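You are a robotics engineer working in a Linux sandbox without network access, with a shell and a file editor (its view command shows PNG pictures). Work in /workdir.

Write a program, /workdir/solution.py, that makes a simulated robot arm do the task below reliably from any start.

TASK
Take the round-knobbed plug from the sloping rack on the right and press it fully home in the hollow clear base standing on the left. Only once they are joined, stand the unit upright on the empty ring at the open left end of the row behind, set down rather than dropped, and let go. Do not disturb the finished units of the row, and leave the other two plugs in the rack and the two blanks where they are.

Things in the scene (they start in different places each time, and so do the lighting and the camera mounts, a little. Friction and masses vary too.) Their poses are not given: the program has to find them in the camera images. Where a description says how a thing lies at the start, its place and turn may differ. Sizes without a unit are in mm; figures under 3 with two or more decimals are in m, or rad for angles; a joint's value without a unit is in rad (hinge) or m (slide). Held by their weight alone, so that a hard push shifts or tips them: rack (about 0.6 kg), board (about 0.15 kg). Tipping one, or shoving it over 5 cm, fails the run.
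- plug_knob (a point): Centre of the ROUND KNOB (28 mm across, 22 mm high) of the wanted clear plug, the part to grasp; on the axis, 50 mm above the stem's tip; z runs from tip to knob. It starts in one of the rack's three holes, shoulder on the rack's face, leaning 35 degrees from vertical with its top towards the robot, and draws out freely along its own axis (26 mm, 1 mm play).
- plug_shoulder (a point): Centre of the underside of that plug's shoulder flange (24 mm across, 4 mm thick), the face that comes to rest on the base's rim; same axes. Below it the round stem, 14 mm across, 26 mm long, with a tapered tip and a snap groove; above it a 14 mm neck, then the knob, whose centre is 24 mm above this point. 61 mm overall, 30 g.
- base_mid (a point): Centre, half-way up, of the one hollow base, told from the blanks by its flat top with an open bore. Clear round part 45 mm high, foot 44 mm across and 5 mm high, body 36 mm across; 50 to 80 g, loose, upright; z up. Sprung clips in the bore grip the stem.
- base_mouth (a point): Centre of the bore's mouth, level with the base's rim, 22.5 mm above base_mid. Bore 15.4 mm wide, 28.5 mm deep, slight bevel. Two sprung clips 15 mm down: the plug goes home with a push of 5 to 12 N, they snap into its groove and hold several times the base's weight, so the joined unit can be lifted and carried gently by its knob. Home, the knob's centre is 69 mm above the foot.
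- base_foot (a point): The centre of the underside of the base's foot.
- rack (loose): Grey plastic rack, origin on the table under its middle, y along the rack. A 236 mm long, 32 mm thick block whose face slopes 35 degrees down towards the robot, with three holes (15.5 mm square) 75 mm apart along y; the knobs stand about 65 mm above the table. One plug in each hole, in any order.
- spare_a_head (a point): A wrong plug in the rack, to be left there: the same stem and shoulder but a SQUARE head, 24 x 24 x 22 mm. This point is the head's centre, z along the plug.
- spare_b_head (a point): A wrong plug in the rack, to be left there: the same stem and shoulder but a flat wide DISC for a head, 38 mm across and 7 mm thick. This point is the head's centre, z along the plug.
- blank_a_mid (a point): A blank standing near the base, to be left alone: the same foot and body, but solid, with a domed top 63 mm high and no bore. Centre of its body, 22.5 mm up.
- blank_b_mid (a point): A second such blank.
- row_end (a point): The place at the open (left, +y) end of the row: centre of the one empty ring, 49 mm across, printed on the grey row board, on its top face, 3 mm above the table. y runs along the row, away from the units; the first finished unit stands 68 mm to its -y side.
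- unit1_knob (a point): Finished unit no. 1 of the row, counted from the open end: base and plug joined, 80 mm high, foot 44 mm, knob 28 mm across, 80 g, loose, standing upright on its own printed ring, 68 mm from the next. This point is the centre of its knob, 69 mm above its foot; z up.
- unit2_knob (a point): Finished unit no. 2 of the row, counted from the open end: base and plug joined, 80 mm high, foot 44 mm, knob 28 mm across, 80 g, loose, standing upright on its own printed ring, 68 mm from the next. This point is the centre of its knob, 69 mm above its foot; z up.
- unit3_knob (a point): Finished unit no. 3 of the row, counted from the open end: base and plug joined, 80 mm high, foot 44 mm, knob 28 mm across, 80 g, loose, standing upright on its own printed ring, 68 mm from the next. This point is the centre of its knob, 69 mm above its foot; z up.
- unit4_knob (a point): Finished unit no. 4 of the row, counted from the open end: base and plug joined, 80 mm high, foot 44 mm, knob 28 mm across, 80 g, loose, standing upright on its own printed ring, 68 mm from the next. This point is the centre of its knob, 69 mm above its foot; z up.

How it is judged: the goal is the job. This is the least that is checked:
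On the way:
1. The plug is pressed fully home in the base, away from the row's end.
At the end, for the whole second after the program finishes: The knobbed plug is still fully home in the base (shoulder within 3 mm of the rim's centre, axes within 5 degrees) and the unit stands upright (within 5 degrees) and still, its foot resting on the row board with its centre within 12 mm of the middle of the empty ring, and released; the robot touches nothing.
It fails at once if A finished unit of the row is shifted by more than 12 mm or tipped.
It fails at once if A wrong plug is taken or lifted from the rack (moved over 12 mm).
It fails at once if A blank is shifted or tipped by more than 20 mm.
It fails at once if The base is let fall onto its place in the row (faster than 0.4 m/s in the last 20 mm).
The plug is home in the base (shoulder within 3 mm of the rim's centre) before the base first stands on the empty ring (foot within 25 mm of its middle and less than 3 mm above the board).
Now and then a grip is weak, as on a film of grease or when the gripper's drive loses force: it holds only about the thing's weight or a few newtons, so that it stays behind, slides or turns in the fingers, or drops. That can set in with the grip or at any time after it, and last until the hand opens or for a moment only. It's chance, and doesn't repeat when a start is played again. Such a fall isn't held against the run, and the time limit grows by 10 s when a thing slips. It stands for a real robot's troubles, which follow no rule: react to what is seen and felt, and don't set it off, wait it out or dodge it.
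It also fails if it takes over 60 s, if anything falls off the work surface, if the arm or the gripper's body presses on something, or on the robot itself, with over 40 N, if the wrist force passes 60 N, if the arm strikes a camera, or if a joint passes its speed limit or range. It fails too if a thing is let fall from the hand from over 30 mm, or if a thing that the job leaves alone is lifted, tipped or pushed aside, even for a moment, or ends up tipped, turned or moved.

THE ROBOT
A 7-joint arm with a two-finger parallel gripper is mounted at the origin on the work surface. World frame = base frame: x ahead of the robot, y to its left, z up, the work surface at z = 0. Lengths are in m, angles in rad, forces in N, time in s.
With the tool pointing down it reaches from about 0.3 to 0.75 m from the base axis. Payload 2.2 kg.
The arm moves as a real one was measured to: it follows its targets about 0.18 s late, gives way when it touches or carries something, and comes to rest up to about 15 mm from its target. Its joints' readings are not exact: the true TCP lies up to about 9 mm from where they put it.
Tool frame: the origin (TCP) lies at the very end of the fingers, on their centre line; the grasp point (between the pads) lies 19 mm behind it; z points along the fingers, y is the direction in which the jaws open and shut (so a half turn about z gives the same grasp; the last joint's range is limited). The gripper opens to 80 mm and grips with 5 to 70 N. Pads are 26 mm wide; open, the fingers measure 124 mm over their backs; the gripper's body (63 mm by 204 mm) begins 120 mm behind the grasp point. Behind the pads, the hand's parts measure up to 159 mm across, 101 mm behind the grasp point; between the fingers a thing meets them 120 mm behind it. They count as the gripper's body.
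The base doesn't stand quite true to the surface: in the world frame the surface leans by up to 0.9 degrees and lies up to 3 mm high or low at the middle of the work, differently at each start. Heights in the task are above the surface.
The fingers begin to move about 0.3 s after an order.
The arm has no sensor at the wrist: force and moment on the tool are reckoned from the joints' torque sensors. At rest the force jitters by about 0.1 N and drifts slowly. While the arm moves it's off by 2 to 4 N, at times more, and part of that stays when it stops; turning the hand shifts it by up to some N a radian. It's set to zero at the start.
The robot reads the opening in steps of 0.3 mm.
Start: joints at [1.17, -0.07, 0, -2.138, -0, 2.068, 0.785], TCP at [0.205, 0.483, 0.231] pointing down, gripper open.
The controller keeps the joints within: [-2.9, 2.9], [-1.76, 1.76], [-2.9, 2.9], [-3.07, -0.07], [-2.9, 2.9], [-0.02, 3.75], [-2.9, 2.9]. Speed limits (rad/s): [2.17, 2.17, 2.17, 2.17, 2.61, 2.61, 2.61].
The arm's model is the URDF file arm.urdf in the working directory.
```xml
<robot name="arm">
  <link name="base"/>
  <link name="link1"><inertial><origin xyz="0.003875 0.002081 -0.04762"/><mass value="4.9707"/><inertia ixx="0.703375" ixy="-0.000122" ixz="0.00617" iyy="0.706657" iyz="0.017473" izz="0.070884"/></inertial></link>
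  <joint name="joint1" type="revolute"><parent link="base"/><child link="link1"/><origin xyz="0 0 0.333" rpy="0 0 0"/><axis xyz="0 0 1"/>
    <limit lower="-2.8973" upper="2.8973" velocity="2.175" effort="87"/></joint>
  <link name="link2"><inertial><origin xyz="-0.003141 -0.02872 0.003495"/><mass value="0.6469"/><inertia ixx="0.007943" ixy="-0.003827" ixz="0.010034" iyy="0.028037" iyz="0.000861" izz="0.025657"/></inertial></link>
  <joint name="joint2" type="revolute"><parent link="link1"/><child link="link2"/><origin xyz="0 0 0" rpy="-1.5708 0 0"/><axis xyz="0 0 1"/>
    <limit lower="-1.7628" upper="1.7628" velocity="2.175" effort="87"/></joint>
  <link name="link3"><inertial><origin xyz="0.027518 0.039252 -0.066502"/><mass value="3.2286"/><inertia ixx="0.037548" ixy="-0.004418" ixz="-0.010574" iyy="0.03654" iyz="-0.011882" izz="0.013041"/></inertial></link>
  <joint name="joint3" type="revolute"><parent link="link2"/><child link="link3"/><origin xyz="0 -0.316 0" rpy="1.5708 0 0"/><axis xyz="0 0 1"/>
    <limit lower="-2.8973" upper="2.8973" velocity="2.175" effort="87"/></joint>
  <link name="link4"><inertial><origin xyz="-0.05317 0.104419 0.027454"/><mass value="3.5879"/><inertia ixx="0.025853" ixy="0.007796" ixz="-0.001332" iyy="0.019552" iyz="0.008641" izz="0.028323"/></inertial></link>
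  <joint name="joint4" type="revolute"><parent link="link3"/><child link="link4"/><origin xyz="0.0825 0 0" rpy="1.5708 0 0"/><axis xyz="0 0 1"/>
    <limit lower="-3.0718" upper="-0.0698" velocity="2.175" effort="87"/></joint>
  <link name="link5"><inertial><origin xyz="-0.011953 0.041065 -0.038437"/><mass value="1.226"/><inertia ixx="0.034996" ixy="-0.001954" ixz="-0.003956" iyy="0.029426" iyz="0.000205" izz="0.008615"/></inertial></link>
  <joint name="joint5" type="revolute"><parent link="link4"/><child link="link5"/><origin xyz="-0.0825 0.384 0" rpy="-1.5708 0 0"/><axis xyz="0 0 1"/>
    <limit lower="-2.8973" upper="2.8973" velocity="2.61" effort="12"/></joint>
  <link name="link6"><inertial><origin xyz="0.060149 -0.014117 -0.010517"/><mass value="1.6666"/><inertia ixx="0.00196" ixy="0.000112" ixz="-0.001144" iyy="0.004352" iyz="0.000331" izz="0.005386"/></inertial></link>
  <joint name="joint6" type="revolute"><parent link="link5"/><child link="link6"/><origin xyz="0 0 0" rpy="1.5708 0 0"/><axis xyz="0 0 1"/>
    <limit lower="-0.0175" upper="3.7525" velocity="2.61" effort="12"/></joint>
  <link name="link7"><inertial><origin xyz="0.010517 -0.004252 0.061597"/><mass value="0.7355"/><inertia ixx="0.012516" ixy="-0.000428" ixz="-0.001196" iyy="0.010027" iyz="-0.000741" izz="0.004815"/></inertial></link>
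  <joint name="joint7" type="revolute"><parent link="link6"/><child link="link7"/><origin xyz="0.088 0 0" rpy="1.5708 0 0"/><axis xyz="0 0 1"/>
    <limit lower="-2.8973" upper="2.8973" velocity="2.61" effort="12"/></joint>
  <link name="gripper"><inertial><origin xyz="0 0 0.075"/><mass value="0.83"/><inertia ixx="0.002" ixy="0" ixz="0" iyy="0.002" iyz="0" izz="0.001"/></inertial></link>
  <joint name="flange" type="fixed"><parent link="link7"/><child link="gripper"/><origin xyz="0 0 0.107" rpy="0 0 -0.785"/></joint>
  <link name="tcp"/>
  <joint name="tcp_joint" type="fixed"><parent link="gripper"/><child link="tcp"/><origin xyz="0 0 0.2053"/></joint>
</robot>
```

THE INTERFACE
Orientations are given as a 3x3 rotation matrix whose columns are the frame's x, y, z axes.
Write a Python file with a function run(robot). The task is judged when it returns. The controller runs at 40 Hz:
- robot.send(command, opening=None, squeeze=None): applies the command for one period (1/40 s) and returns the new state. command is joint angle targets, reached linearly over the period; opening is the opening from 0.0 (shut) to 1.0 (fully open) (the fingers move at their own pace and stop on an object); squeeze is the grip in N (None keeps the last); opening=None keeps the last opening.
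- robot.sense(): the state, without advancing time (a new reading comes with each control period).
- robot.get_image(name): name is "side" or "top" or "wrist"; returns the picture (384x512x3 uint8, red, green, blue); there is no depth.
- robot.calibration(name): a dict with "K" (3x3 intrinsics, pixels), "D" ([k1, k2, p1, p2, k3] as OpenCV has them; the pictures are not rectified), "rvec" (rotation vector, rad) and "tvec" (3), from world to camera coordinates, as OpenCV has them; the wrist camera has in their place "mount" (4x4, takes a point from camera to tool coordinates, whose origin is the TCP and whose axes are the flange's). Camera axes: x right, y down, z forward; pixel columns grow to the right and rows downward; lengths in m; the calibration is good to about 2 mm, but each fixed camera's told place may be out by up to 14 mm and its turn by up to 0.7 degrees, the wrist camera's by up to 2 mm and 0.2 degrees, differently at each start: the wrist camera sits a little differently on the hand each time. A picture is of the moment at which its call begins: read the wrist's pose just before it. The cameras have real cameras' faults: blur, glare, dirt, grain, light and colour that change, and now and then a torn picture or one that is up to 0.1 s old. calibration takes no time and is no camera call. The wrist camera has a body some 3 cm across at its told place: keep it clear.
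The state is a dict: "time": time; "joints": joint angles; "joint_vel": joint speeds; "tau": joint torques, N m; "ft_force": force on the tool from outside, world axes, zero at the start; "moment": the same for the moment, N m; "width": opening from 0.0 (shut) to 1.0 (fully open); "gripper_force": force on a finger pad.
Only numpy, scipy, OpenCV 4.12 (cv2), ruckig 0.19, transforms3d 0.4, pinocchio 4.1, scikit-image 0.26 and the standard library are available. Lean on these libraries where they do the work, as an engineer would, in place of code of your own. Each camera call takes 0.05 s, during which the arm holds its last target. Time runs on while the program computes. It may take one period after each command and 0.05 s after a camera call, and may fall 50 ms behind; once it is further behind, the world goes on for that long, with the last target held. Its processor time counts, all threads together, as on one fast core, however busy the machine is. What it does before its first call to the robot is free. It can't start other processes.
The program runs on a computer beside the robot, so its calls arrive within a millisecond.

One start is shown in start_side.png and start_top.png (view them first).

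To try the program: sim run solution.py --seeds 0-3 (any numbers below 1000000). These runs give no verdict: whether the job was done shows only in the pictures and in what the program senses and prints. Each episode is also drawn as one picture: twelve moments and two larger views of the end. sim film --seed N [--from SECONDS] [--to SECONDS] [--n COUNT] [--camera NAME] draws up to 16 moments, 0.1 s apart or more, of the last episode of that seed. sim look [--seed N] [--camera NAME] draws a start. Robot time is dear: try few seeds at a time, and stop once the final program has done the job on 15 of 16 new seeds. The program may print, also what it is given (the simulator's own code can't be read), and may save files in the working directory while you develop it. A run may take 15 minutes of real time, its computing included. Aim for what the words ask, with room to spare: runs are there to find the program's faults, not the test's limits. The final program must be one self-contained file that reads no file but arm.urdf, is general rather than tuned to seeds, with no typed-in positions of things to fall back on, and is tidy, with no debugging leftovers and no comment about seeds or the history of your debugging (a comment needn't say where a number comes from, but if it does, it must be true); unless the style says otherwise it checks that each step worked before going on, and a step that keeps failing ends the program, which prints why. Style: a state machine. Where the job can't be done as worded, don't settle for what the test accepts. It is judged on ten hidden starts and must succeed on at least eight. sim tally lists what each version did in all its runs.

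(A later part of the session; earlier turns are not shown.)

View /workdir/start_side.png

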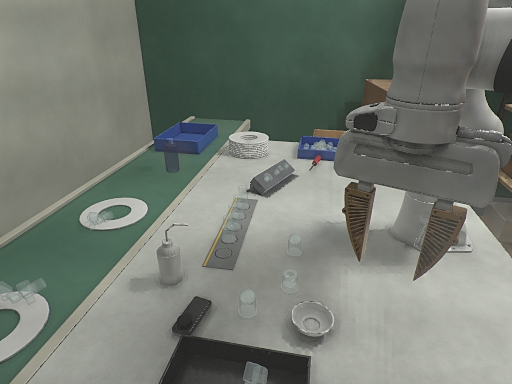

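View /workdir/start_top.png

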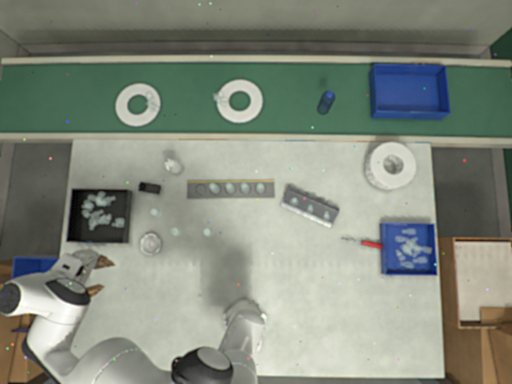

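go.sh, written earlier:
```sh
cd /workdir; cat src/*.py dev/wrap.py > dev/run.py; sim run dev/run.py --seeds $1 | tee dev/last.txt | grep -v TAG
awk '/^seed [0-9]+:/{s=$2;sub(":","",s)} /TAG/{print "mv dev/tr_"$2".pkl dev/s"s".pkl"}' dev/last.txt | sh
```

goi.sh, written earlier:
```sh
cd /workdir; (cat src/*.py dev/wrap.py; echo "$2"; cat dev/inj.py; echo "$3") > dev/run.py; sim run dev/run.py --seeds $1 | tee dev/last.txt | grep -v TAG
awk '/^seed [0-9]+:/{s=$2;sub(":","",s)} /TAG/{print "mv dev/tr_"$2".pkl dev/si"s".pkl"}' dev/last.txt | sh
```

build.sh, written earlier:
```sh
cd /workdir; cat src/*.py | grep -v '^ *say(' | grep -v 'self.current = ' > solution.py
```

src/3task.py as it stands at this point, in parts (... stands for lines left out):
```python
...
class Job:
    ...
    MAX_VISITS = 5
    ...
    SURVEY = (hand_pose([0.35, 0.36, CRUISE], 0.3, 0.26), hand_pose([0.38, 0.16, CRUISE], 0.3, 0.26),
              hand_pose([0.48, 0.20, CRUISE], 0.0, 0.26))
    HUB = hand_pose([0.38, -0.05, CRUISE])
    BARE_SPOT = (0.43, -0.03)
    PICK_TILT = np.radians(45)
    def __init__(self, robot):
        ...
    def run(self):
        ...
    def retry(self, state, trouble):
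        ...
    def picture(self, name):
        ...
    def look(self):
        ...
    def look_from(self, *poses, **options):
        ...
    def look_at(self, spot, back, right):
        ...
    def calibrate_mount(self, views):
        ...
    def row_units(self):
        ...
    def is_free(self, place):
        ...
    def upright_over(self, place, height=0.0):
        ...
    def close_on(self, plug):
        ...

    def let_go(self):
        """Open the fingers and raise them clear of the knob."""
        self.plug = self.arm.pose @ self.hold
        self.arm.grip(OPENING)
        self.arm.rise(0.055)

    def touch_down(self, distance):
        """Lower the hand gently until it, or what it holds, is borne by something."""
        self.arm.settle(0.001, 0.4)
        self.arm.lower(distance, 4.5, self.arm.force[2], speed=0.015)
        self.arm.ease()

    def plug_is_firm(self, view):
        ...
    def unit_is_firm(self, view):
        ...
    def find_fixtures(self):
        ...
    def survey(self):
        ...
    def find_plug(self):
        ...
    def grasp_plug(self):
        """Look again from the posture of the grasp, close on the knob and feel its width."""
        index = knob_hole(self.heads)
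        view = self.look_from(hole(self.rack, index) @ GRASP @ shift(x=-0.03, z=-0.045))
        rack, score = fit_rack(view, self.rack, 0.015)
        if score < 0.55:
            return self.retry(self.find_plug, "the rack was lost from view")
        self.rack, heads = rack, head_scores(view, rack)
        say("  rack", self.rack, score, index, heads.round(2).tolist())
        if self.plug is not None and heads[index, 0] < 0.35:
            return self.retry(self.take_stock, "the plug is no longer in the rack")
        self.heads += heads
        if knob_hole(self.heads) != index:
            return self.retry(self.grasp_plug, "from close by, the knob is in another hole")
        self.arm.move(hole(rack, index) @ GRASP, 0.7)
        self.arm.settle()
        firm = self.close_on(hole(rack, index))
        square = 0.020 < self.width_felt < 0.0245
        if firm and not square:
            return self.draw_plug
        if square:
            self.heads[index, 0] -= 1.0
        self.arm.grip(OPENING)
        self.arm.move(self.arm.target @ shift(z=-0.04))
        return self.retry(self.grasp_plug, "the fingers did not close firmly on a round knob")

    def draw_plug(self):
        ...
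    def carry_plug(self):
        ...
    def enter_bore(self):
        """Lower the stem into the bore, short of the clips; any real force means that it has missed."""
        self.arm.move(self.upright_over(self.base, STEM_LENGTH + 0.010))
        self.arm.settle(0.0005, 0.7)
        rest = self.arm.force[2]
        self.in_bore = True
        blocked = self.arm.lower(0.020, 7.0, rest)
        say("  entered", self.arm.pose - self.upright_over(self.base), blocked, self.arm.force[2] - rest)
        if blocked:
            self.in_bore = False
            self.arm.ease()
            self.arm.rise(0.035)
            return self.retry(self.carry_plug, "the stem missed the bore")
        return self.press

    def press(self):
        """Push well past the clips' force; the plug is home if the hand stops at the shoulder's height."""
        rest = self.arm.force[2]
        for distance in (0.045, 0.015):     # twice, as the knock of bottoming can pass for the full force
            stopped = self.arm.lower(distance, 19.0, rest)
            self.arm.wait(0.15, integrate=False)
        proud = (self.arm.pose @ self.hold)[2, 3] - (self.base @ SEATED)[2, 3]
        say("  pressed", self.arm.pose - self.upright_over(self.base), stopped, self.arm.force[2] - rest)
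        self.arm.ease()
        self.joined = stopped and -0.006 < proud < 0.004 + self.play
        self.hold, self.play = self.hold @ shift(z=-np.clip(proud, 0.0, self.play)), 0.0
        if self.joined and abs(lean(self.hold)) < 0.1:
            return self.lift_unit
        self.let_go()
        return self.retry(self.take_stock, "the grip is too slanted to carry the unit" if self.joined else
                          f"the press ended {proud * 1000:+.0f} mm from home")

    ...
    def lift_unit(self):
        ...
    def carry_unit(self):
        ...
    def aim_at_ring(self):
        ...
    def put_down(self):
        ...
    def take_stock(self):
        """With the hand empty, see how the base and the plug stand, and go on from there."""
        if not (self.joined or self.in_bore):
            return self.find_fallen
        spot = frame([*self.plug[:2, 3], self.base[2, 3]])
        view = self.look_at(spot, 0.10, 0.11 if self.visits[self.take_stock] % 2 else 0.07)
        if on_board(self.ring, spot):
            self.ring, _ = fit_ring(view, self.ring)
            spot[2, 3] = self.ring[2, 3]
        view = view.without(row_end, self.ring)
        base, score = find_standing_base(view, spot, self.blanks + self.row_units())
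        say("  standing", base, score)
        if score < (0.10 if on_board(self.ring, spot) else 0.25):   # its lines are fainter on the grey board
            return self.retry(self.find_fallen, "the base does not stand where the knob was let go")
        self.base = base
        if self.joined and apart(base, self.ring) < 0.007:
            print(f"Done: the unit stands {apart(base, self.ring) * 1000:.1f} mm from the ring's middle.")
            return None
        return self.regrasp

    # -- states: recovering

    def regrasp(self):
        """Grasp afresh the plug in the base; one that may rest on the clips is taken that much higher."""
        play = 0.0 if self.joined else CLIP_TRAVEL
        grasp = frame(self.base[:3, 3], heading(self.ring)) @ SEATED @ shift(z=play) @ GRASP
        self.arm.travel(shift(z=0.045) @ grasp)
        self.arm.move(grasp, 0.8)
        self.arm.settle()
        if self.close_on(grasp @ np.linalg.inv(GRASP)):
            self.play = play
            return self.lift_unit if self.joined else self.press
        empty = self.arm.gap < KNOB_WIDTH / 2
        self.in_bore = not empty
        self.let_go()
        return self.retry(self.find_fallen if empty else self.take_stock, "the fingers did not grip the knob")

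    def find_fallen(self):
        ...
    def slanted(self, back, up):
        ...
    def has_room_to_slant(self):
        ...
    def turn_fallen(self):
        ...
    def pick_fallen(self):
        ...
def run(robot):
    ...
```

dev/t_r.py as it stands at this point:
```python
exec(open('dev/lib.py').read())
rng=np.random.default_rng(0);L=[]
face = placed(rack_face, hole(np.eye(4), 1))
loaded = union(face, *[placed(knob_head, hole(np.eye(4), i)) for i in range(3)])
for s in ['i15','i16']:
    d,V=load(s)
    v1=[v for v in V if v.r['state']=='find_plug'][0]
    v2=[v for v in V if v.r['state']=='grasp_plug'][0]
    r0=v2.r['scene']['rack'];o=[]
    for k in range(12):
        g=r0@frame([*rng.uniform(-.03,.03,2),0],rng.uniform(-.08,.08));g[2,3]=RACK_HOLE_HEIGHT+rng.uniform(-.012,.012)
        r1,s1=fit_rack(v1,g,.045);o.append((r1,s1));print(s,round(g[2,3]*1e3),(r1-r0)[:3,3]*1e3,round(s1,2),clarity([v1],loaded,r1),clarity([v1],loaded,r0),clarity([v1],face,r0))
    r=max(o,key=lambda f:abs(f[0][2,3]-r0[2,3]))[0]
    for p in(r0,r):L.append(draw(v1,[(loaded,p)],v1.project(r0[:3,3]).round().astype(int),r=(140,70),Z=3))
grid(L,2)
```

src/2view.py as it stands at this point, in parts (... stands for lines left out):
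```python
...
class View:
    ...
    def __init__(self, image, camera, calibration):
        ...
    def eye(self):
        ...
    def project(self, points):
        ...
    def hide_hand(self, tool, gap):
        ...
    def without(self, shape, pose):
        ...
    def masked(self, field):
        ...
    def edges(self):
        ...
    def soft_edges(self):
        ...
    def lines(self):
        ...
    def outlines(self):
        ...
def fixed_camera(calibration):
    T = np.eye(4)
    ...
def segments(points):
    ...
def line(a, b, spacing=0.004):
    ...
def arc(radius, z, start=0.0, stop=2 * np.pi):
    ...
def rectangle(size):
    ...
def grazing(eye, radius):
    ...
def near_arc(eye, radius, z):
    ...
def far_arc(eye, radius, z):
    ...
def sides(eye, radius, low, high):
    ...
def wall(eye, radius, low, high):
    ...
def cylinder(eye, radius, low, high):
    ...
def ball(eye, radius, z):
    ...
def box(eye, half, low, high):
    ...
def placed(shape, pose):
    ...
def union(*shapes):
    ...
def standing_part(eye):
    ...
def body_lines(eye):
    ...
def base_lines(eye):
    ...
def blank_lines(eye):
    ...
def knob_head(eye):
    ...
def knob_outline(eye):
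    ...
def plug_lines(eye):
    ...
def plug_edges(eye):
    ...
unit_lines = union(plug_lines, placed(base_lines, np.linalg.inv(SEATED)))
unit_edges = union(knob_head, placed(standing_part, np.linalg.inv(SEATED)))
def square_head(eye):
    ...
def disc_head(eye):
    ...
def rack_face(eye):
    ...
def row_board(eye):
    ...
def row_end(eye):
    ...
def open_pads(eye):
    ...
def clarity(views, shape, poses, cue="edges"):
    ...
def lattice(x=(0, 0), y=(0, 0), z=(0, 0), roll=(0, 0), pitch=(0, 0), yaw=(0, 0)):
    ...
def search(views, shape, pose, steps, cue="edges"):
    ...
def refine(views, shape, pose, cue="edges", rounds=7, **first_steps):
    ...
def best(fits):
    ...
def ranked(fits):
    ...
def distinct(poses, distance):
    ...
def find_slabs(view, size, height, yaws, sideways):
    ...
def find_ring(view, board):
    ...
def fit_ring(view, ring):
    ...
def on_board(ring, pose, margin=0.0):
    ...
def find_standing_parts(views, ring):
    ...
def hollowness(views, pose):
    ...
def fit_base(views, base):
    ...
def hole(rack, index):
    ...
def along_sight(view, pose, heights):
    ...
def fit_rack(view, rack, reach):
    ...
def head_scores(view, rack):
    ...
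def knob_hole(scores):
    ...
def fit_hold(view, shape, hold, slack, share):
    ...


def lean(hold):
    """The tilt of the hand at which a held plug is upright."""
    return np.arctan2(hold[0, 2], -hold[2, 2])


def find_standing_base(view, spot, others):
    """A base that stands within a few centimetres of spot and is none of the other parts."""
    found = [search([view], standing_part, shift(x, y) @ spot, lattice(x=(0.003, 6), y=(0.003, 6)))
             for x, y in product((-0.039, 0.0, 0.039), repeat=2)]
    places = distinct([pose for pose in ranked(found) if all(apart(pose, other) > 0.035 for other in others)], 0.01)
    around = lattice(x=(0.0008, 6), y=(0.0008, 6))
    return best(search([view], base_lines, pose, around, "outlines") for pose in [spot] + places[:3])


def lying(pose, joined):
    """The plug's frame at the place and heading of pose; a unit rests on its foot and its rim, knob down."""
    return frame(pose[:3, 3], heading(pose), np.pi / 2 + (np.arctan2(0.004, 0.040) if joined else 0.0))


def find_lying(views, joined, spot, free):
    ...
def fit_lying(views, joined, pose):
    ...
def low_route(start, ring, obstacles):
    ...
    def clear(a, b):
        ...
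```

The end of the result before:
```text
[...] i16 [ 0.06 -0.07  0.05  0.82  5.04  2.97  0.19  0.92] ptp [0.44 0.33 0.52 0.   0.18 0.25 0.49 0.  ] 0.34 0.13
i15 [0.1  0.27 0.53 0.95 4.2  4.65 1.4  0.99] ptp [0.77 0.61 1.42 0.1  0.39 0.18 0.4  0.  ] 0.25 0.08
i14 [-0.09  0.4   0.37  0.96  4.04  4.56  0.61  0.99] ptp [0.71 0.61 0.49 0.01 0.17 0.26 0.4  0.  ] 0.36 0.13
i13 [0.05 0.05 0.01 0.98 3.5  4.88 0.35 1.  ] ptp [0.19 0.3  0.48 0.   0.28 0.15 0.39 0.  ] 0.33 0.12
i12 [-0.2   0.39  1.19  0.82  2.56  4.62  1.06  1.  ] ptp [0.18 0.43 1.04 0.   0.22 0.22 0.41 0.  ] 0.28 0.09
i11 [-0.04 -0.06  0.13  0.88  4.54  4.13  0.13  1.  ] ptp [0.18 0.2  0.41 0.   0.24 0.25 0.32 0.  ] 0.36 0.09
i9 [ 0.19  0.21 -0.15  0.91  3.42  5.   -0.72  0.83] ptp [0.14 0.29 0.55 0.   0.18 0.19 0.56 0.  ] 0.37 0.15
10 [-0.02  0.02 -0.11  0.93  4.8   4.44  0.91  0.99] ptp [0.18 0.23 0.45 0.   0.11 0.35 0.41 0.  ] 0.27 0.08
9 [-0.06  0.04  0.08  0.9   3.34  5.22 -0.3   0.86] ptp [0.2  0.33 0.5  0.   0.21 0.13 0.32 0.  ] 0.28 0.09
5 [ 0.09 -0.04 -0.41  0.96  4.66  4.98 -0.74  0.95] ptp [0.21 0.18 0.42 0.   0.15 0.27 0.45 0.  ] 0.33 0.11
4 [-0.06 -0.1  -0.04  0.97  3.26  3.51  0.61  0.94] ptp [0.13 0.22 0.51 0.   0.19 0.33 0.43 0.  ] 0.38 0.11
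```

```bash
cd /workdir && python3 - <<'E'
s=open('src/3task.py').read()
def rep(a,b):
    global s
    assert s.count(a)==1,a
    s=s.replace(a,b)
rep('''        self.rack, heads = rack, head_scores(view, rack)
''','''        jump, self.rack = abs(rack[2, 3] - self.rack[2, 3]), rack
        if jump > 0.004:
            return self.retry(self.grasp_plug, "two looks disagree on the rack's height")
        heads = head_scores(view, rack)
''')
rep('''        if blocked:
            self.in_bore = False
            self.arm.ease()
            self.arm.rise(0.035)
            return self.retry(self.carry_plug, "the stem missed the bore")
        return self.press
''','''        return self.retry(self.back_out, "the stem missed the bore") if blocked else self.press
''')
rep('''        proud = (self.arm.pose @ self.hold)[2, 3] - (self.base @ SEATED)[2, 3]
        say("  pressed", self.arm.pose - self.upright_over(self.base), stopped, self.arm.force[2] - rest)
''','''        proud = self.above_home()
        say("  pressed", self.arm.pose - self.upright_over(self.base), stopped, self.arm.force[2] - rest)
        if proud > CLIP_TRAVEL + 0.005 + self.play:
            return self.retry(self.back_out, "the stem has stuck in the bore's mouth")
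''')
rep('''    def touch_down(self''','''    def above_home(self):
        return (self.arm.pose @ self.hold)[2, 3] - (self.base @ SEATED)[2, 3]

    def touch_down(self''')
rep('''    def regrasp(self):''','''    def back_out(self):
        """Lift the stem off the rim; the height at which it stood tells how deep in the fingers the plug is."""
        self.hold = self.hold @ shift(z=STEM_LENGTH - 0.002 - self.above_home())
        self.in_bore = False
        self.arm.ease()
        self.arm.rise(0.035)
        return self.carry_plug

    def regrasp(self):''')
open('src/3task.py','w').write(s)
E
sh dev/build.sh; sh dev/go.sh 17
```

```text
seed 17: ran (32.82 s, 1.22 s of it while the program computed)
  peaks (forces smoothed over 0.04 s; joint_speed as a share of its limit): {'wrist_N': 23.44, 'joint_speed': 0.62}
  printed:
      0.0 find_fixtures 
      0.3 survey 
      5.6   ring [700.2 168.7   7.7] 0.974
      6.0   parts  [ 0.002  0.169 -0.049]
      6.0 find_plug 
      8.1   rack [ 514.4 -446.5   46.1] 0.912 [[0.24, 0.16, 0.47], [0.46, 0.45, 0.36], [0.49, 0.24, 0.25]]
      8.1 grasp_plug 
      9.8   rack [ 518.8 -442.    45.7] 0.969 2 [[0.09, 0.11, 0.44], [0.31, 0.43, 0.11], [0.71, 0.42, 0.29]]
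     12.5   grip [-0.7  0.   7.4] 0.026 0.024 60.0
     12.5 draw_plug 
     13.6 carry_plug 
     16.4   hold [1.1 0.4 0. ] 0.347 [1.897 0.376 1.741] 0.02 0.36 0.964
     17.8   hold [-0.4 -0.4 -0. ] 0.353 [-0.628 -0.376 -1.179] 0.003 0.366 0.964
     17.8   basez [480.9 213.7   6.6] 7.715
     17.8   base [481.7 213.7   7.3] 0.526
     17.8 enter_bore 
     20.1   entered [-0.4  0.2 17.9] False 0.59
     20.1 press 
     22.1   pressed [ 2.7  0.4 -0.3] True 21.729
     22.4 lift_unit 
     23.5   hold [-0.   0.6  0. ] 0.37 [ 0.004  0.562 -0.721] 0.01 0.394 0.939
     23.5   lifted  0.341 0.159
     23.5 carry_unit 
     23.5   route  0.016 [[0.625, 0.172]]
     25.3   hold [-0.  0.  0.] 0.358 [ 0.004 -0.001 -0.721] 0.01 0.382 0.937
     26.6 aim_at_ring 
     26.8   ring [699.3 164.8   7.7] 0.886
     26.9   hold [0.4 0.4 0. ] 0.252 [3.147 0.378 5.776] 0.038 0.28 0.899
     27.4 put_down 
     28.5   down [700.2 164.2  11.5] 0.008
     29.9 take_stock 
     31.5   standing [697.9 162.8   7.7] 0.279
    Done: the unit stands 1.3 mm from the ring's middle.
seed 17 drawn, picture: /workdir/pics/film_35_17.png
1 run
```

```bash
cd /workdir && sh dev/goi.sh 18 "WHEN='False';LONG=0;WIDE=0" "
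_eb=Job.enter_bore
def enter_bore(self):
    if self.visits[self.enter_bore]==1: self.base=shift(x=0.010)@self.base;say('INJECT offset')
    return _eb(self)
Job.enter_bore=enter_bore"
```

```text
seed 18: ran (58.15 s, 2.5 s of it while the program computed)
  peaks (forces smoothed over 0.04 s; joint_speed as a share of its limit): {'wrist_N': 24.59, 'joint_speed': 0.62}
  printed:
      0.0 find_fixtures 
      0.5 survey 
      6.0   ring [683.8 221.7  10.3] 0.785
      6.4   parts  [-0.042 -0.038  0.148]
      6.4 find_plug 
      8.5   rack [ 576.7 -289.5   52. ] 0.814 [[0.27, 0.17, 0.76], [0.29, 0.32, 0.12], [0.3, 0.14, 0.22]]
      8.5 grasp_plug 
     10.1   rack [ 579.4 -283.8   52. ] 0.937 2 [[0.17, 0.13, 0.84], [0.55, 0.6, 0.32], [0.68, 0.4, 0.22]]
     12.8   grip [-0.8  0.   7.4] 0.026 0.024 60.0
     12.8 draw_plug 
     13.9 carry_plug 
     16.2   hold [ 0.8  0.  -0. ] 0.249 [ 1.649 -0.     1.327] 0.023 0.261 0.956
     17.9   hold [0.  0.4 0. ] 0.282 [0.918 0.375 1.484] 0.017 0.298 0.947
     17.9   basez [502.7 128.    3.7] 2.151
     17.9   base [502.7 128.    2.7] 0.489
     17.9 enter_bore 
     17.9 INJECT offset 
     19.8   entered [ 0.8  0.8 29.3] True 7.272
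    19.8 s: the stem missed the bore
     19.8 back_out 
     20.6 carry_plug 
     21.9   hold [-1.9 -0.7  0. ] 0.23 [-0.314 -0.75   3.089] 0.018 0.248 0.926
     23.4   hold [-0.8 -0.4  0. ] 0.271 [-1.562 -0.375 -0.904] -0.023 0.286 0.946
     23.4   basez [503.1 127.6   4.7] 2.651
     23.4   base [503.1 127.7   3.3] 0.454
     23.4 enter_bore 
     25.7   entered [-0.5  0.2 17.6] False 2.278
     25.7 press 
     27.8   pressed [ 2.4  0.5 -3.1] True 21.715
     28.0 lift_unit 
     29.2   hold [0.9 0.6 0. ] 0.3 [2.384 0.562 4.684] 0.004 0.324 0.926
     29.2   lifted  0.383 0.2
     29.2 carry_unit 
     29.2   route  0.016 [[0.607, 0.185]]
     31.0   hold [-0.   0.2  0. ] 0.322 [2.112 0.187 5.861] 0.014 0.355 0.906
     32.3 aim_at_ring 
     32.5   ring [684.6 218.4  10.3] 0.807
     32.6   hold [-0.4 -0.6  0. ] 0.218 [ 1.292 -0.563  4.287] 0.005 0.23 0.947
     33.1 put_down 
     34.5   down [685.6 218.6   6.9] 0.01
     36.0 take_stock 
     37.5   standing [690.3 223.4  10.3] 0.213
     37.5 regrasp 
     40.8   grip [-0.2  0.   6.7] 0.027 0.024 60.0
     40.8 lift_unit 
     41.9   hold [-1.5 -0.6  0. ] 0.13 [ 2.971 -0.542 13.788] 0.057 0.229 0.566
    41.6 s: the unit has slipped in the fingers
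     41.9 put_down 
     43.5   down [692.1 226.4  23.8] 0.01
     45.0 take_stock 
     46.6   standing [689.3 223.5  10.3] 0.275
     46.6 regrasp 
     49.7   grip [-0.   0.   6.6] 0.026 0.024 60.0
     49.7 lift_unit 
     50.8   hold [-1.3  0.6  0. ] 0.188 [1.466 0.568 4.284] 0.032 0.192 0.978
     50.8   lifted  0.268 0.239
     50.8 carry_unit 
     50.8   route  0.016 []
     51.5 aim_at_ring 
     51.7   ring [685.2 218.   10.3] 0.78
     52.0   hold [0.4 0.2 0. ] 0.2 [4.557 0.196 8.221] 0.031 0.219 0.911
     52.5 put_down 
     53.8   down [685.9 218.4   9.8] 0.01
     55.3 take_stock 
     56.7   standing [686.6 222.4  10.3] 0.195
    Done: the unit stands 6.4 mm from the ring's middle.
seed 18 drawn, picture: /workdir/pics/film_36_18.png
1 run
```

```bash
cd /workdir && cat > dev/t_r.py <<'E'
exec(open('dev/lib.py').read())
import sys
L=[]
for s in sys.argv[1:]:
  d,V=load(s)
  for i,v in enumerate(V):
    if v.r['state']=='aim_at_ring':
        ring,_=fit_ring(v,v.r['scene']['ring']);c=v.project(ring[:3,3]+[0,0,.03]).round().astype(int)
        L+=[draw(v,[],c,r=40,Z=6),draw(v,[(row_end,ring),(unit_lines,v.tool@V[i+1].r['scene']['hold'])],c,r=40,Z=6)]
    if v.r['state']=='take_stock':
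        sc=v.r['scene'];ring,_=fit_ring(v,sc['ring']);spot=frame([*sc['plug'][:2,3],ring[2,3]])
        b,k=find_standing_base(v.without(row_end,ring),spot,[ring@shift(y=-.068)])
        print(s,v.t,ring[:3,3]*1e3,(b-ring)[:3,3]*1e3,k)
        c=v.project(ring[:3,3]+[0,0,.03]).round().astype(int)
        L+=[draw(v,[],c,r=40,Z=6),draw(v,[(row_end,ring),(base_lines,b)],c,r=40,Z=6)]
grid(L,4)
E
OMP_NUM_THREADS=1 python3 dev/t_r.py i18
```

View /workdir/dev/o.png

```text
i18 37.325 [684.644 216.024  10.251] [5.65  7.369 0.   ] 0.21294575752025796
i18 46.4333 [685.134 216.002  10.251] [4.132 7.505 0.   ] 0.2750336272534281
i18 56.575 [685.13  216.149  10.251] [1.455 6.221 0.   ] 0.1951288710296393
```

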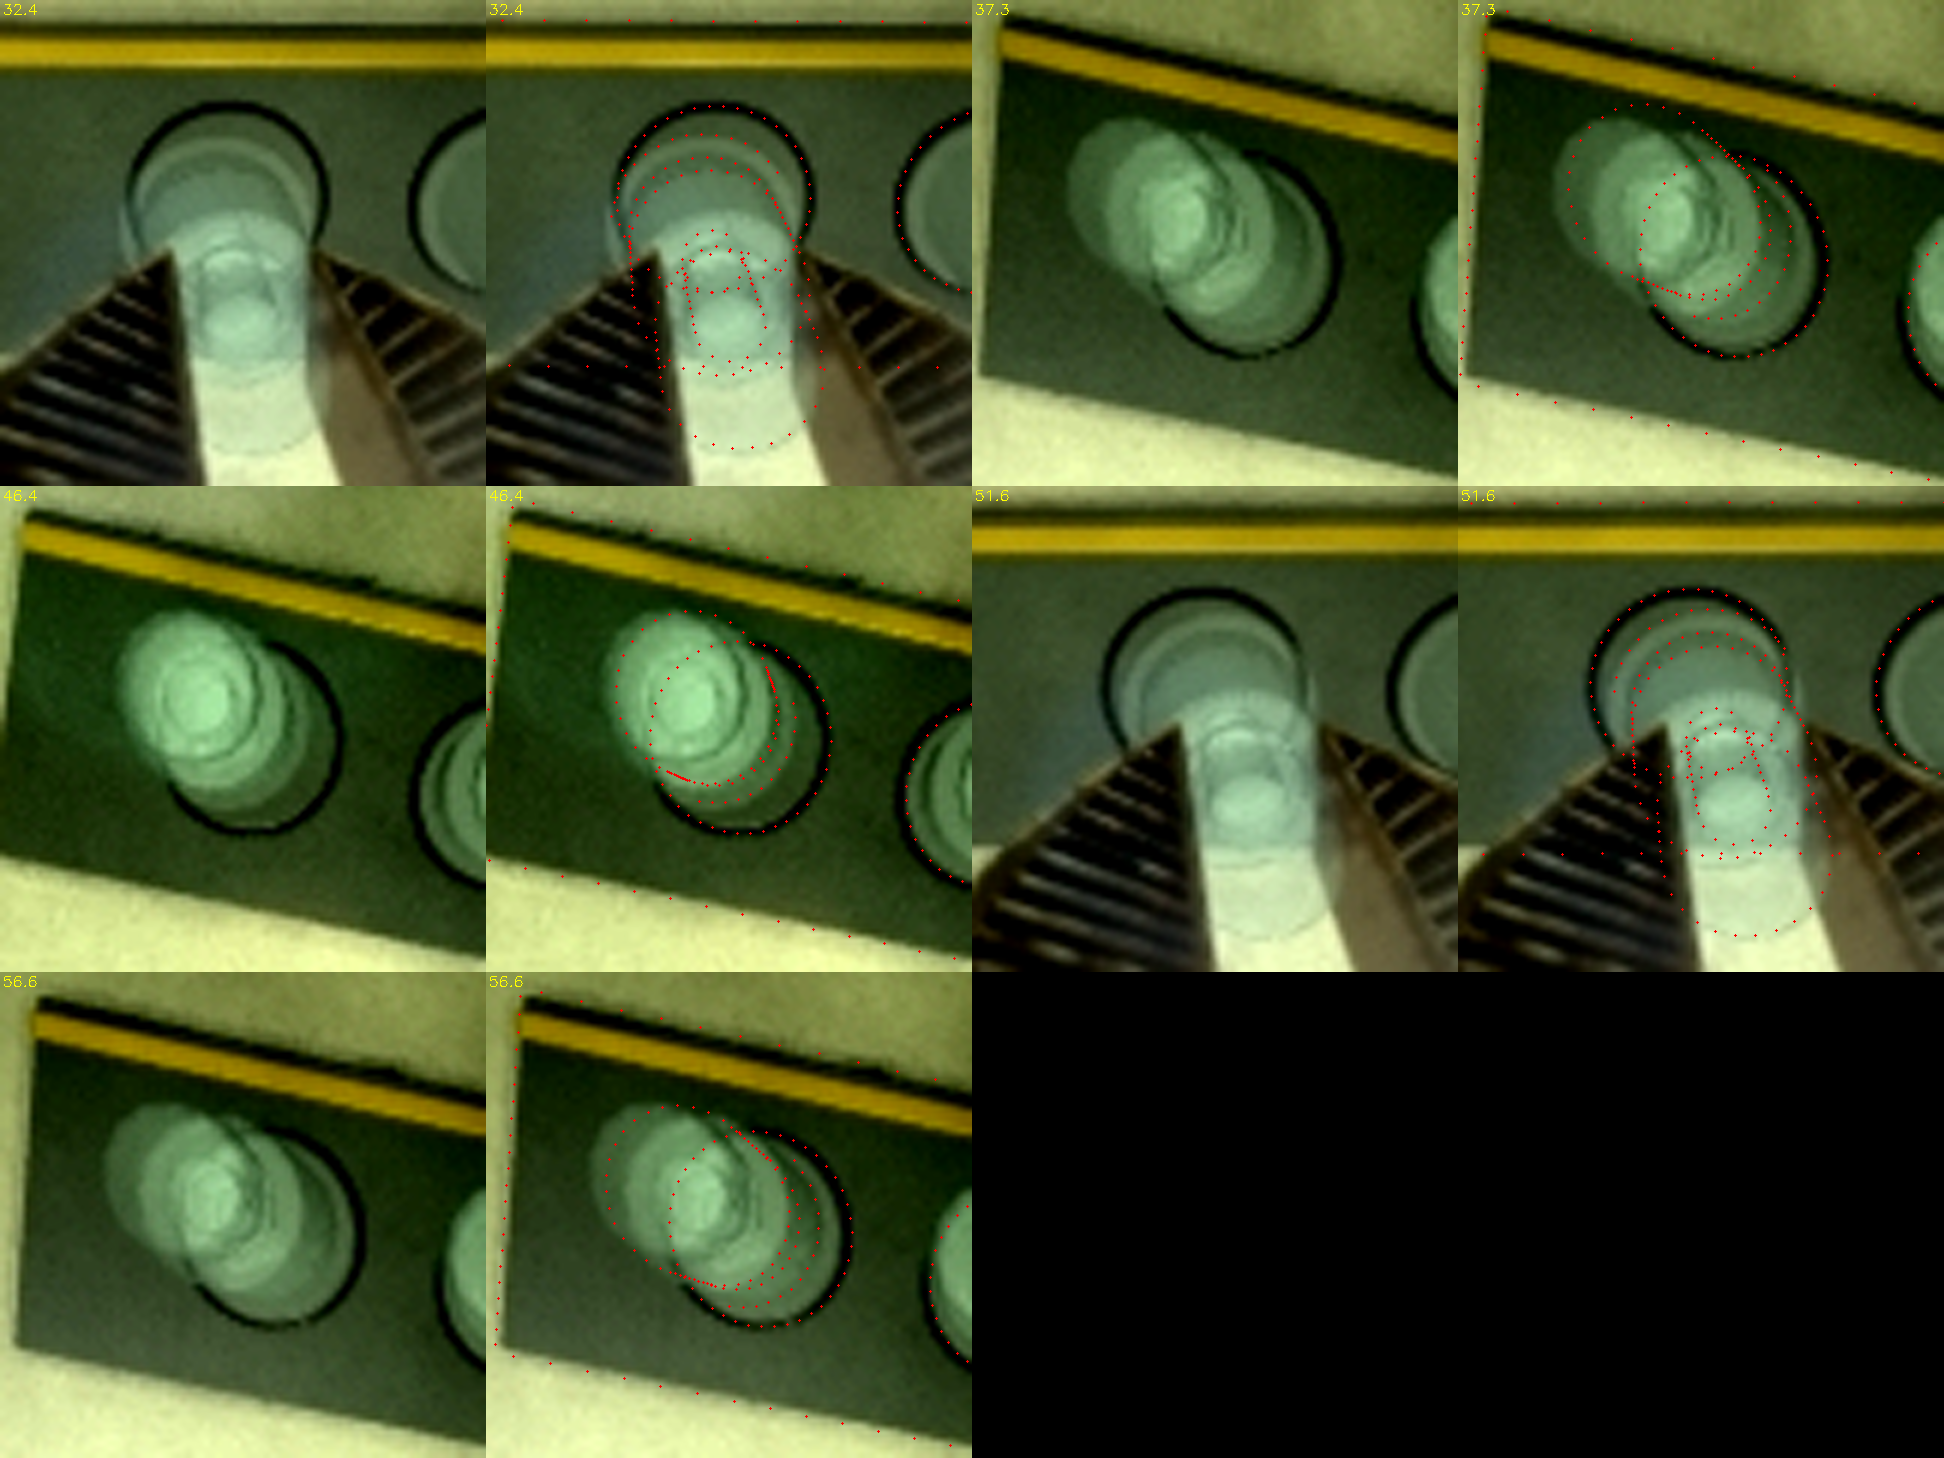

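```bash
cd /workdir && cat > dev/t_s.py <<'E'
exec(open('dev/lib.py').read())
L=[]
UE=placed(unit_edges,SEATED);UL=placed(unit_lines,SEATED)
for s in ['i18','17','i17','i15','i14','i13','i12','i11','i9','10','9','5','4']:
  d,V=load(s)
  for i,v in enumerate(V):
    if v.r['state']=='take_stock':
        sc=v.r['scene'];spot=frame([*sc['plug'][:2,3],sc['base'][2,3]]);ring=sc['ring'];ob=on_board(ring,spot)
        if ob: ring,_=fit_ring(v,ring);spot[2,3]=ring[2,3]
        w=v.without(row_end,ring);ref=ring if ob else spot
        P=displaced(ref,lattice(x=(.0008,16),y=(.0008,16)))
        a=clarity([w],base_lines,P,'outlines');b=clarity([w],UE,P,'edges');c=clarity([w],standing_part,P,'edges');e=clarity([w],UL,P,'outlines')
        f=lambda x:'%5.1f %5.1f %.2f/%.2f |'%(*((P[x.argmax()]-ref)[:2,3]*1e3),x.max(),np.median(x))
        print('%4s %4.1f %d'%(s,v.t,ob),f(a),f(b),f(c),f(e),f(a+b),f(e+b))
        L+=[draw(v,[(UE,P[(e+b).argmax()])],v.project(ref[:3,3]+[0,0,.03]).round().astype(int),r=34,Z=5)]
grid(L,6)
E
OMP_NUM_THREADS=1 python3 dev/t_s.py
```

View /workdir/dev/o.png

```text
 i18 37.3 1   3.7  11.8 0.21/0.06 |   0.1   1.6 0.51/0.14 |   0.9   2.4 0.51/0.15 |   0.9   1.6 0.22/0.05 |   0.1   1.6 0.70/0.19 |   0.1   1.6 0.72/0.19 |
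 i18 46.4 1   4.4   7.8 0.27/0.05 |  -0.6   3.2 0.57/0.13 |   2.9   9.5 0.60/0.12 |   2.8   7.9 0.30/0.04 |   3.6   7.8 0.82/0.17 |   2.8   7.9 0.86/0.17 |
 i18 56.6 1   2.9  10.3 0.20/0.06 |  -1.6   0.9 0.50/0.15 |  -1.5   2.5 0.49/0.14 |   0.0   0.8 0.22/0.05 |  -0.8   0.8 0.68/0.20 |  -0.8   0.8 0.70/0.20 |
  17 31.3 1  -0.8  -0.8 0.28/0.07 |  -1.7  -1.5 0.45/0.15 |  -1.7  -1.5 0.50/0.16 |  -0.8  -0.8 0.23/0.06 |  -0.9  -1.6 0.71/0.24 |  -0.9  -1.6 0.66/0.21 |
 i17 25.1 0  -5.6  -4.0 0.52/0.08 |  -8.8 -11.2 0.49/0.05 |  -6.4  -4.0 0.73/0.13 |  -6.4  -4.0 0.31/0.03 |  -5.6  -4.0 0.98/0.13 |  -6.4  -4.0 0.77/0.09 |
 i15 30.1 1  -0.0   3.2 0.26/0.08 |  -0.8  -2.4 0.49/0.16 |  -0.8  -2.4 0.48/0.15 |   0.0  -1.6 0.30/0.06 |   0.0  -2.4 0.74/0.24 |   0.0  -1.6 0.76/0.22 |
 i14 31.5 0   4.8   9.6 0.44/0.01 |   4.8   9.6 0.65/0.12 |   4.8   9.6 0.63/0.06 |   4.8   9.6 0.42/0.04 |   4.8   9.6 1.08/0.14 |   4.8   9.6 1.06/0.15 |
 i14 42.1 1   2.4   1.6 0.34/0.07 |  -1.6  -4.8 0.54/0.17 |   3.2   0.8 0.50/0.17 |   2.4   1.6 0.30/0.06 |   2.4   1.6 0.84/0.25 |   2.4   1.6 0.80/0.23 |
 i13 25.8 0  -1.6  -0.8 0.50/0.12 |  -2.4  -3.2 0.56/0.16 |   0.8   4.0 0.70/0.20 |  -2.4  -2.4 0.42/0.08 |  -2.4  -1.6 1.01/0.29 |  -2.4  -2.4 0.98/0.24 |
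 i13 33.7 0  -0.8   0.8 0.54/0.10 |  -1.6   0.0 0.61/0.12 |   0.0   1.6 0.60/0.17 |  -0.8   0.8 0.51/0.07 |  -0.8   0.8 1.13/0.24 |  -0.8   0.8 1.10/0.19 |
 i13 47.1 1   1.5   0.9 0.35/0.08 |   1.5   0.9 0.50/0.16 |   0.7   0.8 0.49/0.19 |   0.8   0.0 0.33/0.07 |   1.5   0.9 0.86/0.25 |   1.5   0.9 0.83/0.23 |
 i12 52.6 1  -0.0   0.8 0.20/0.06 |   0.0  -0.8 0.38/0.13 |  -1.6   0.7 0.39/0.14 |  -0.9   1.6 0.20/0.05 |   0.0   0.0 0.57/0.18 |  -0.8   0.8 0.56/0.18 |
 i11 44.0 0   4.0   3.2 0.40/0.03 |   3.2   3.2 0.55/0.12 |   4.0   3.2 0.52/0.06 |   3.2   3.2 0.40/0.05 |   4.0   3.2 0.93/0.16 |   3.2   3.2 0.95/0.17 |
 i11 57.0 1  -2.5  -3.1 0.20/0.06 |  -1.6   0.8 0.46/0.15 |  -1.5   2.4 0.45/0.15 |   0.0   0.8 0.20/0.05 |   0.0   0.8 0.63/0.20 |  -0.8   0.8 0.64/0.20 |
  i9 28.6 0 -12.8  -6.4 0.09/-0.01 |  12.8  -1.6 0.33/-0.07 |  12.8   0.0 0.25/-0.04 |  12.0  -8.8 0.11/-0.02 |  12.8  -0.8 0.40/-0.08 |  12.8  -1.6 0.41/-0.09 |
  i9 56.2 0   3.2  -2.4 0.51/0.10 |   3.2  -3.2 0.62/0.14 |   6.4   1.6 0.67/0.18 |   3.2  -3.2 0.46/0.07 |   3.2  -2.4 1.12/0.26 |   3.2  -3.2 1.08/0.22 |
  10 30.4 1   0.1  -1.6 0.27/0.07 |   0.1  -1.6 0.46/0.15 |  -0.7  -1.7 0.48/0.16 |   0.1  -1.6 0.24/0.06 |   0.1  -1.6 0.73/0.23 |   0.1  -1.6 0.70/0.21 |
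   9 33.7 1   1.6   0.8 0.26/0.07 |  -0.8  -3.2 0.43/0.16 |  -0.0  -3.2 0.52/0.19 |   1.6   0.8 0.19/0.06 |   1.6  -3.2 0.61/0.24 |   1.6  -3.2 0.58/0.22 |
   5 33.2 1  -0.8  -0.8 0.28/0.08 |   0.0  -2.4 0.48/0.16 |  -1.6  -1.6 0.52/0.17 |  -0.8  -0.8 0.28/0.06 |  -0.8  -1.6 0.75/0.24 |  -0.8  -1.6 0.75/0.22 |
   4 30.8 1  -0.5  10.4 0.26/0.07 |  -4.8  -1.0 0.59/0.16 |  -4.8  -0.2 0.55/0.16 |  -4.0  -0.2 0.27/0.06 |  -4.8  -1.0 0.80/0.24 |  -4.0  -0.2 0.83/0.22 |
```

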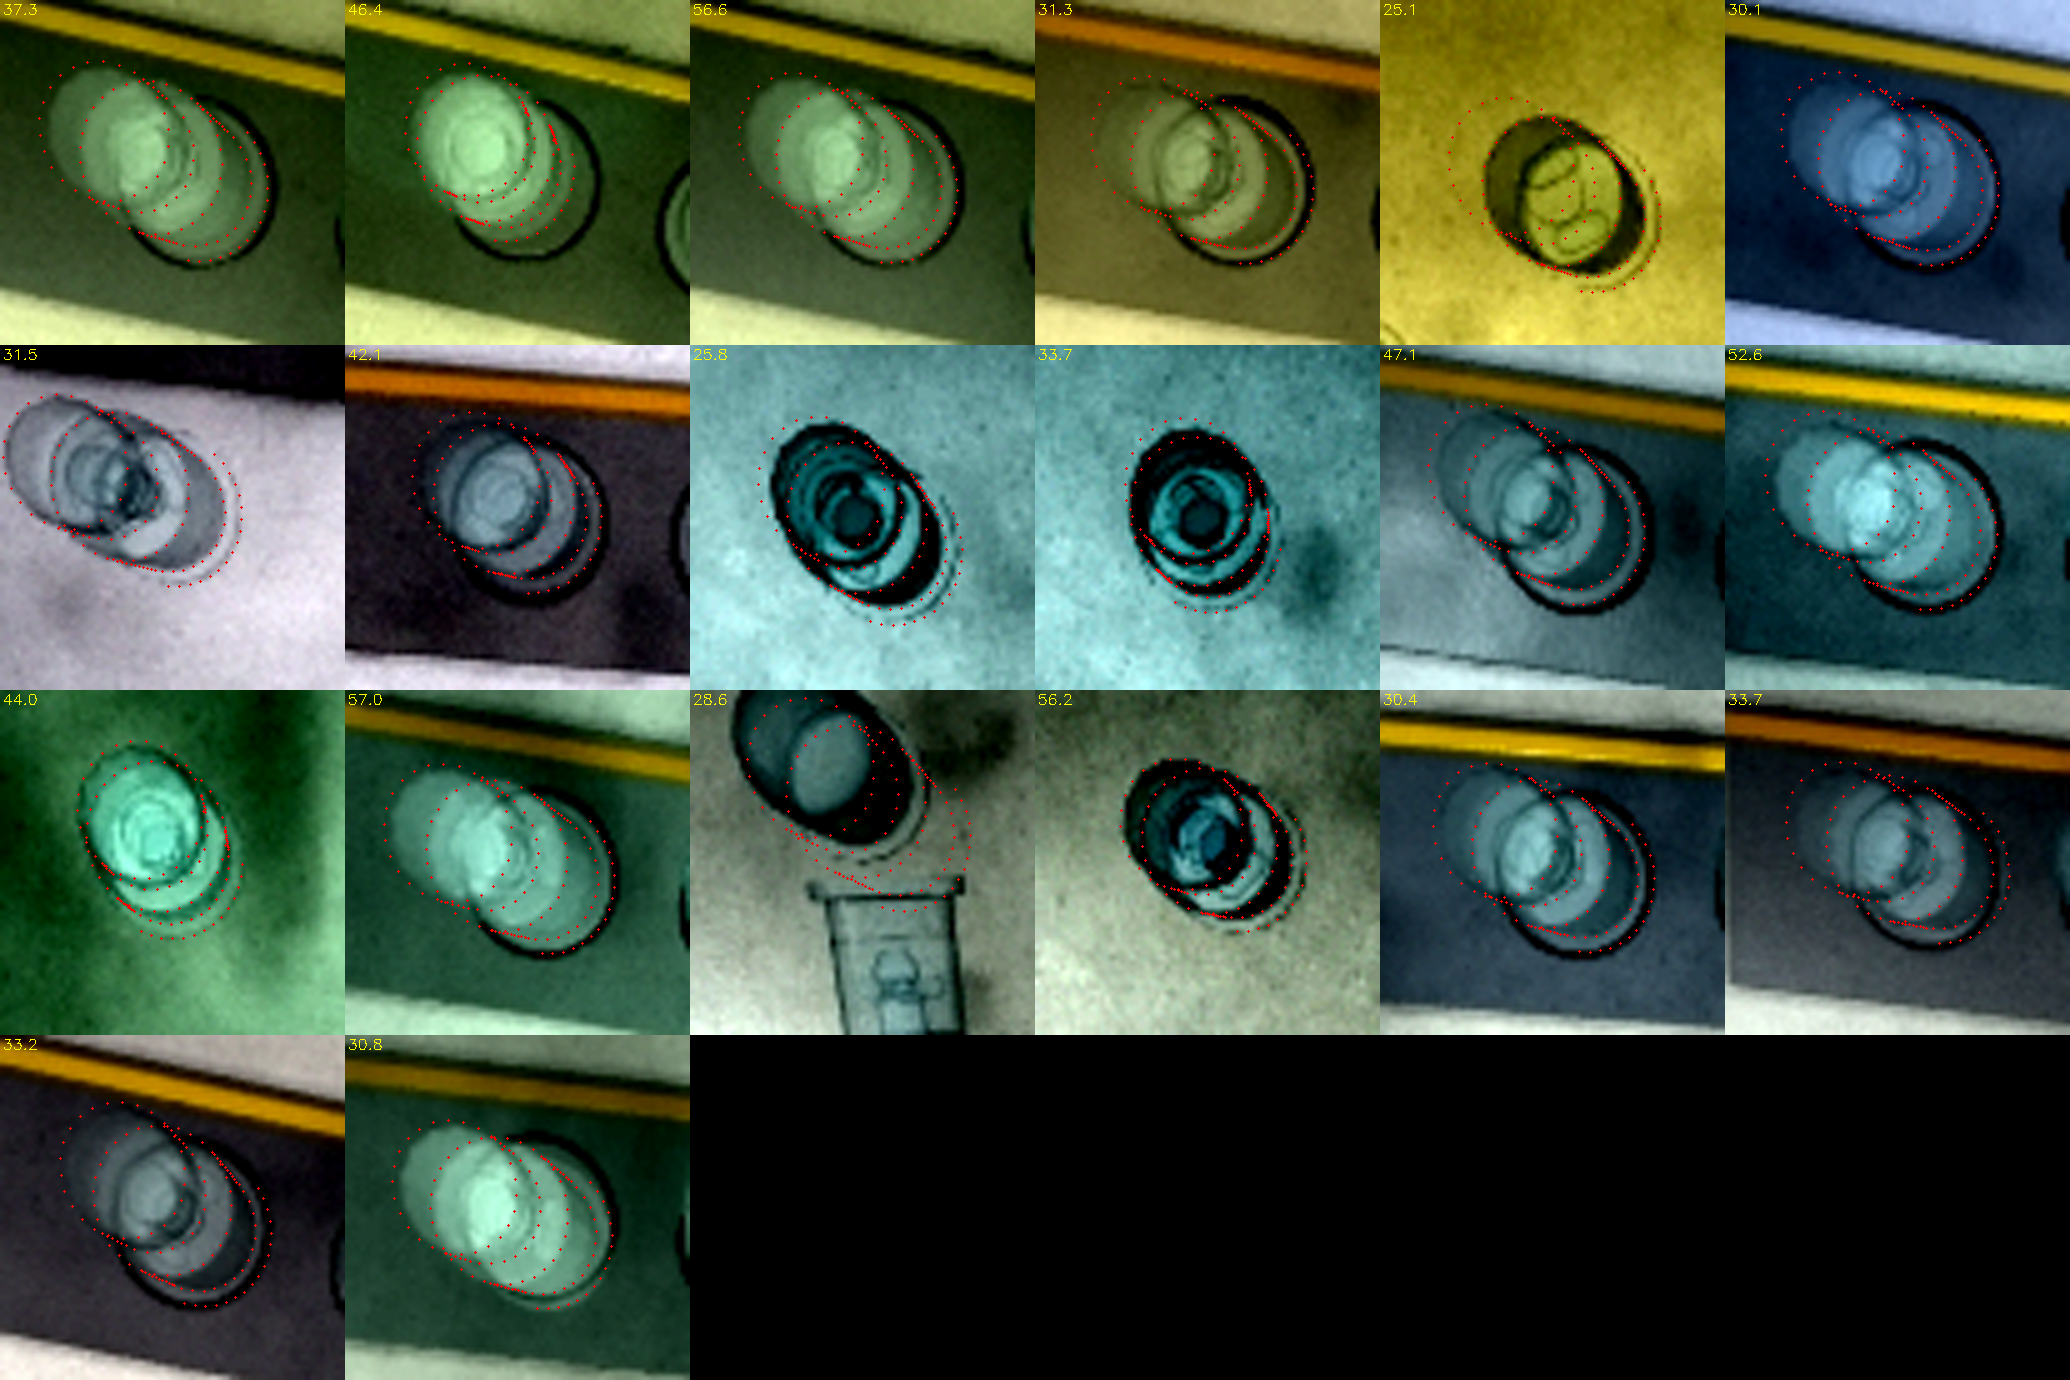

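```bash
cd /workdir && python3 - <<'E'
s=open('src/2view.py').read()
old=s[s.index('def find_standing_base'):s.index('def lying(')]
new='''def fit_unit(view, base):
    """Scored by both lines and edges: clear parts show dark lines on the table, but bright faces on the board."""
    poses = displaced(base, lattice(x=(0.0008, 7), y=(0.0008, 7)))
    scores = clarity([view], unit_lines, poses @ SEATED, "outlines") + clarity([view], unit_edges, poses @ SEATED)
    return poses[scores.argmax()], scores.max()


def find_standing_base(view, spot, others):
    """A base, with or without its plug, that stands within a few centimetres of spot and is none of the others."""
    found = [search([view], standing_part, shift(x, y) @ spot, lattice(x=(0.003, 6), y=(0.003, 6)))
             for x, y in product((-0.039, 0.0, 0.039), repeat=2)]
    places = distinct([pose for pose in ranked(found) if all(apart(pose, other) > 0.035 for other in others)], 0.01)
    return best(fit_unit(view, pose) for pose in [spot] + places[:3])


'''
open('src/2view.py','w').write(s.replace(old,new))
s=open('src/3task.py').read()
a='''        if score < (0.10 if on_board(self.ring, spot) else 0.25):   # its lines are fainter on the grey board
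'''
assert a in s
s=s.replace(a,'        if score < 0.42:\n')
open('src/3task.py','w').write(s)
E
cat > dev/t_s.py <<'E'
exec(open('dev/lib.py').read())
for s in ['i18','17','i17','i16','i15','i14','i13','i12','i11','i9','10','9','5','4']:
  d,V=load(s)
  ring=V[3].r['scene']['ring'];base=V[3].r['scene']['base']
  P=find_standing_parts(V[:3],ring);others=[p for p in P if apart(p,base)>.02]+[ring@shift(y=-.068*i) for i in range(1,5)]
  v=V[2];print(s,'empty ring %.2f'%find_standing_base(v.without(row_end,ring),ring,others+[base])[1],'bare base %.2f'%find_standing_base(V[2],base,others)[1],end=' | ')
  for i,v in enumerate(V):
    if v.r['state']=='take_stock':
        sc=v.r['scene'];spot=frame([*sc['plug'][:2,3],sc['base'][2,3]]);ring=sc['ring'];ob=on_board(ring,spot)
        if ob: ring,_=fit_ring(v,ring);spot[2,3]=ring[2,3]
        t=time.process_time();b,k=find_standing_base(v.without(row_end,ring),spot,others)
        print('%.0fs'%v.t,((b-(ring if ob else spot))[:2,3]*1e3).round(1),'%.2f'%k,end='; ')
  print(round(time.process_time()-t,2))
E
OMP_NUM_THREADS=1 python3 dev/t_s.py
```

```text
i18 empty ring 0.19 bare base 0.61 | 37s [0.1 1.8] 0.72; 46s [2.7 8.3] 0.87; 57s [-0.7  0.6] 0.70; 0.12
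17 empty ring 0.12 bare base 0.94 | 31s [-1.  -1.5] 0.67; 0.1
i17 empty ring 0.12 bare base 0.96 | 25s [-6.  -3.8] 0.77; 0.09
i16 empty ring 0.20 bare base 0.69 | 51s [1.6 4.8] 1.01; 0.09
i15 empty ring 0.31 bare base 0.53 | 30s [-0.2 -1.5] 0.77; 0.1
i14 empty ring 0.21 bare base 0.59 | 32s [5.2 9.8] 1.06; 42s [2.8 1.3] 0.80; 0.1
i13 empty ring 0.17 bare base 0.20 | 26s [-2.4 -2.4] 0.98; 34s [-0.8  0.8] 1.10; 47s [1.2 0.7] 0.84; 0.11
i12 empty ring 0.12 bare base 0.55 | 53s [-0.9  0.1] 0.56; 0.12
i11 empty ring 0.17 bare base 0.56 | 44s [3.2 3.2] 0.95; 57s [-0.8  1.4] 0.64; 0.11
i9 empty ring 0.16 bare base 0.46 | 29s [-31.8 -16. ] 0.38; 56s [ 3.2 -3.2] 1.08; 0.15
10 empty ring 0.27 bare base 0.71 | 30s [ 0.3 -1.5] 0.71; 0.12
9 empty ring 0.16 bare base 0.45 | 34s [ 1.4 -3.2] 0.58; 0.12
5 empty ring 0.12 bare base 0.74 | 33s [-0.9 -1.4] 0.76; 0.14
4 empty ring 0.25 bare base 0.80 | 31s [-4.3 -0.4] 0.83; 0.16
```

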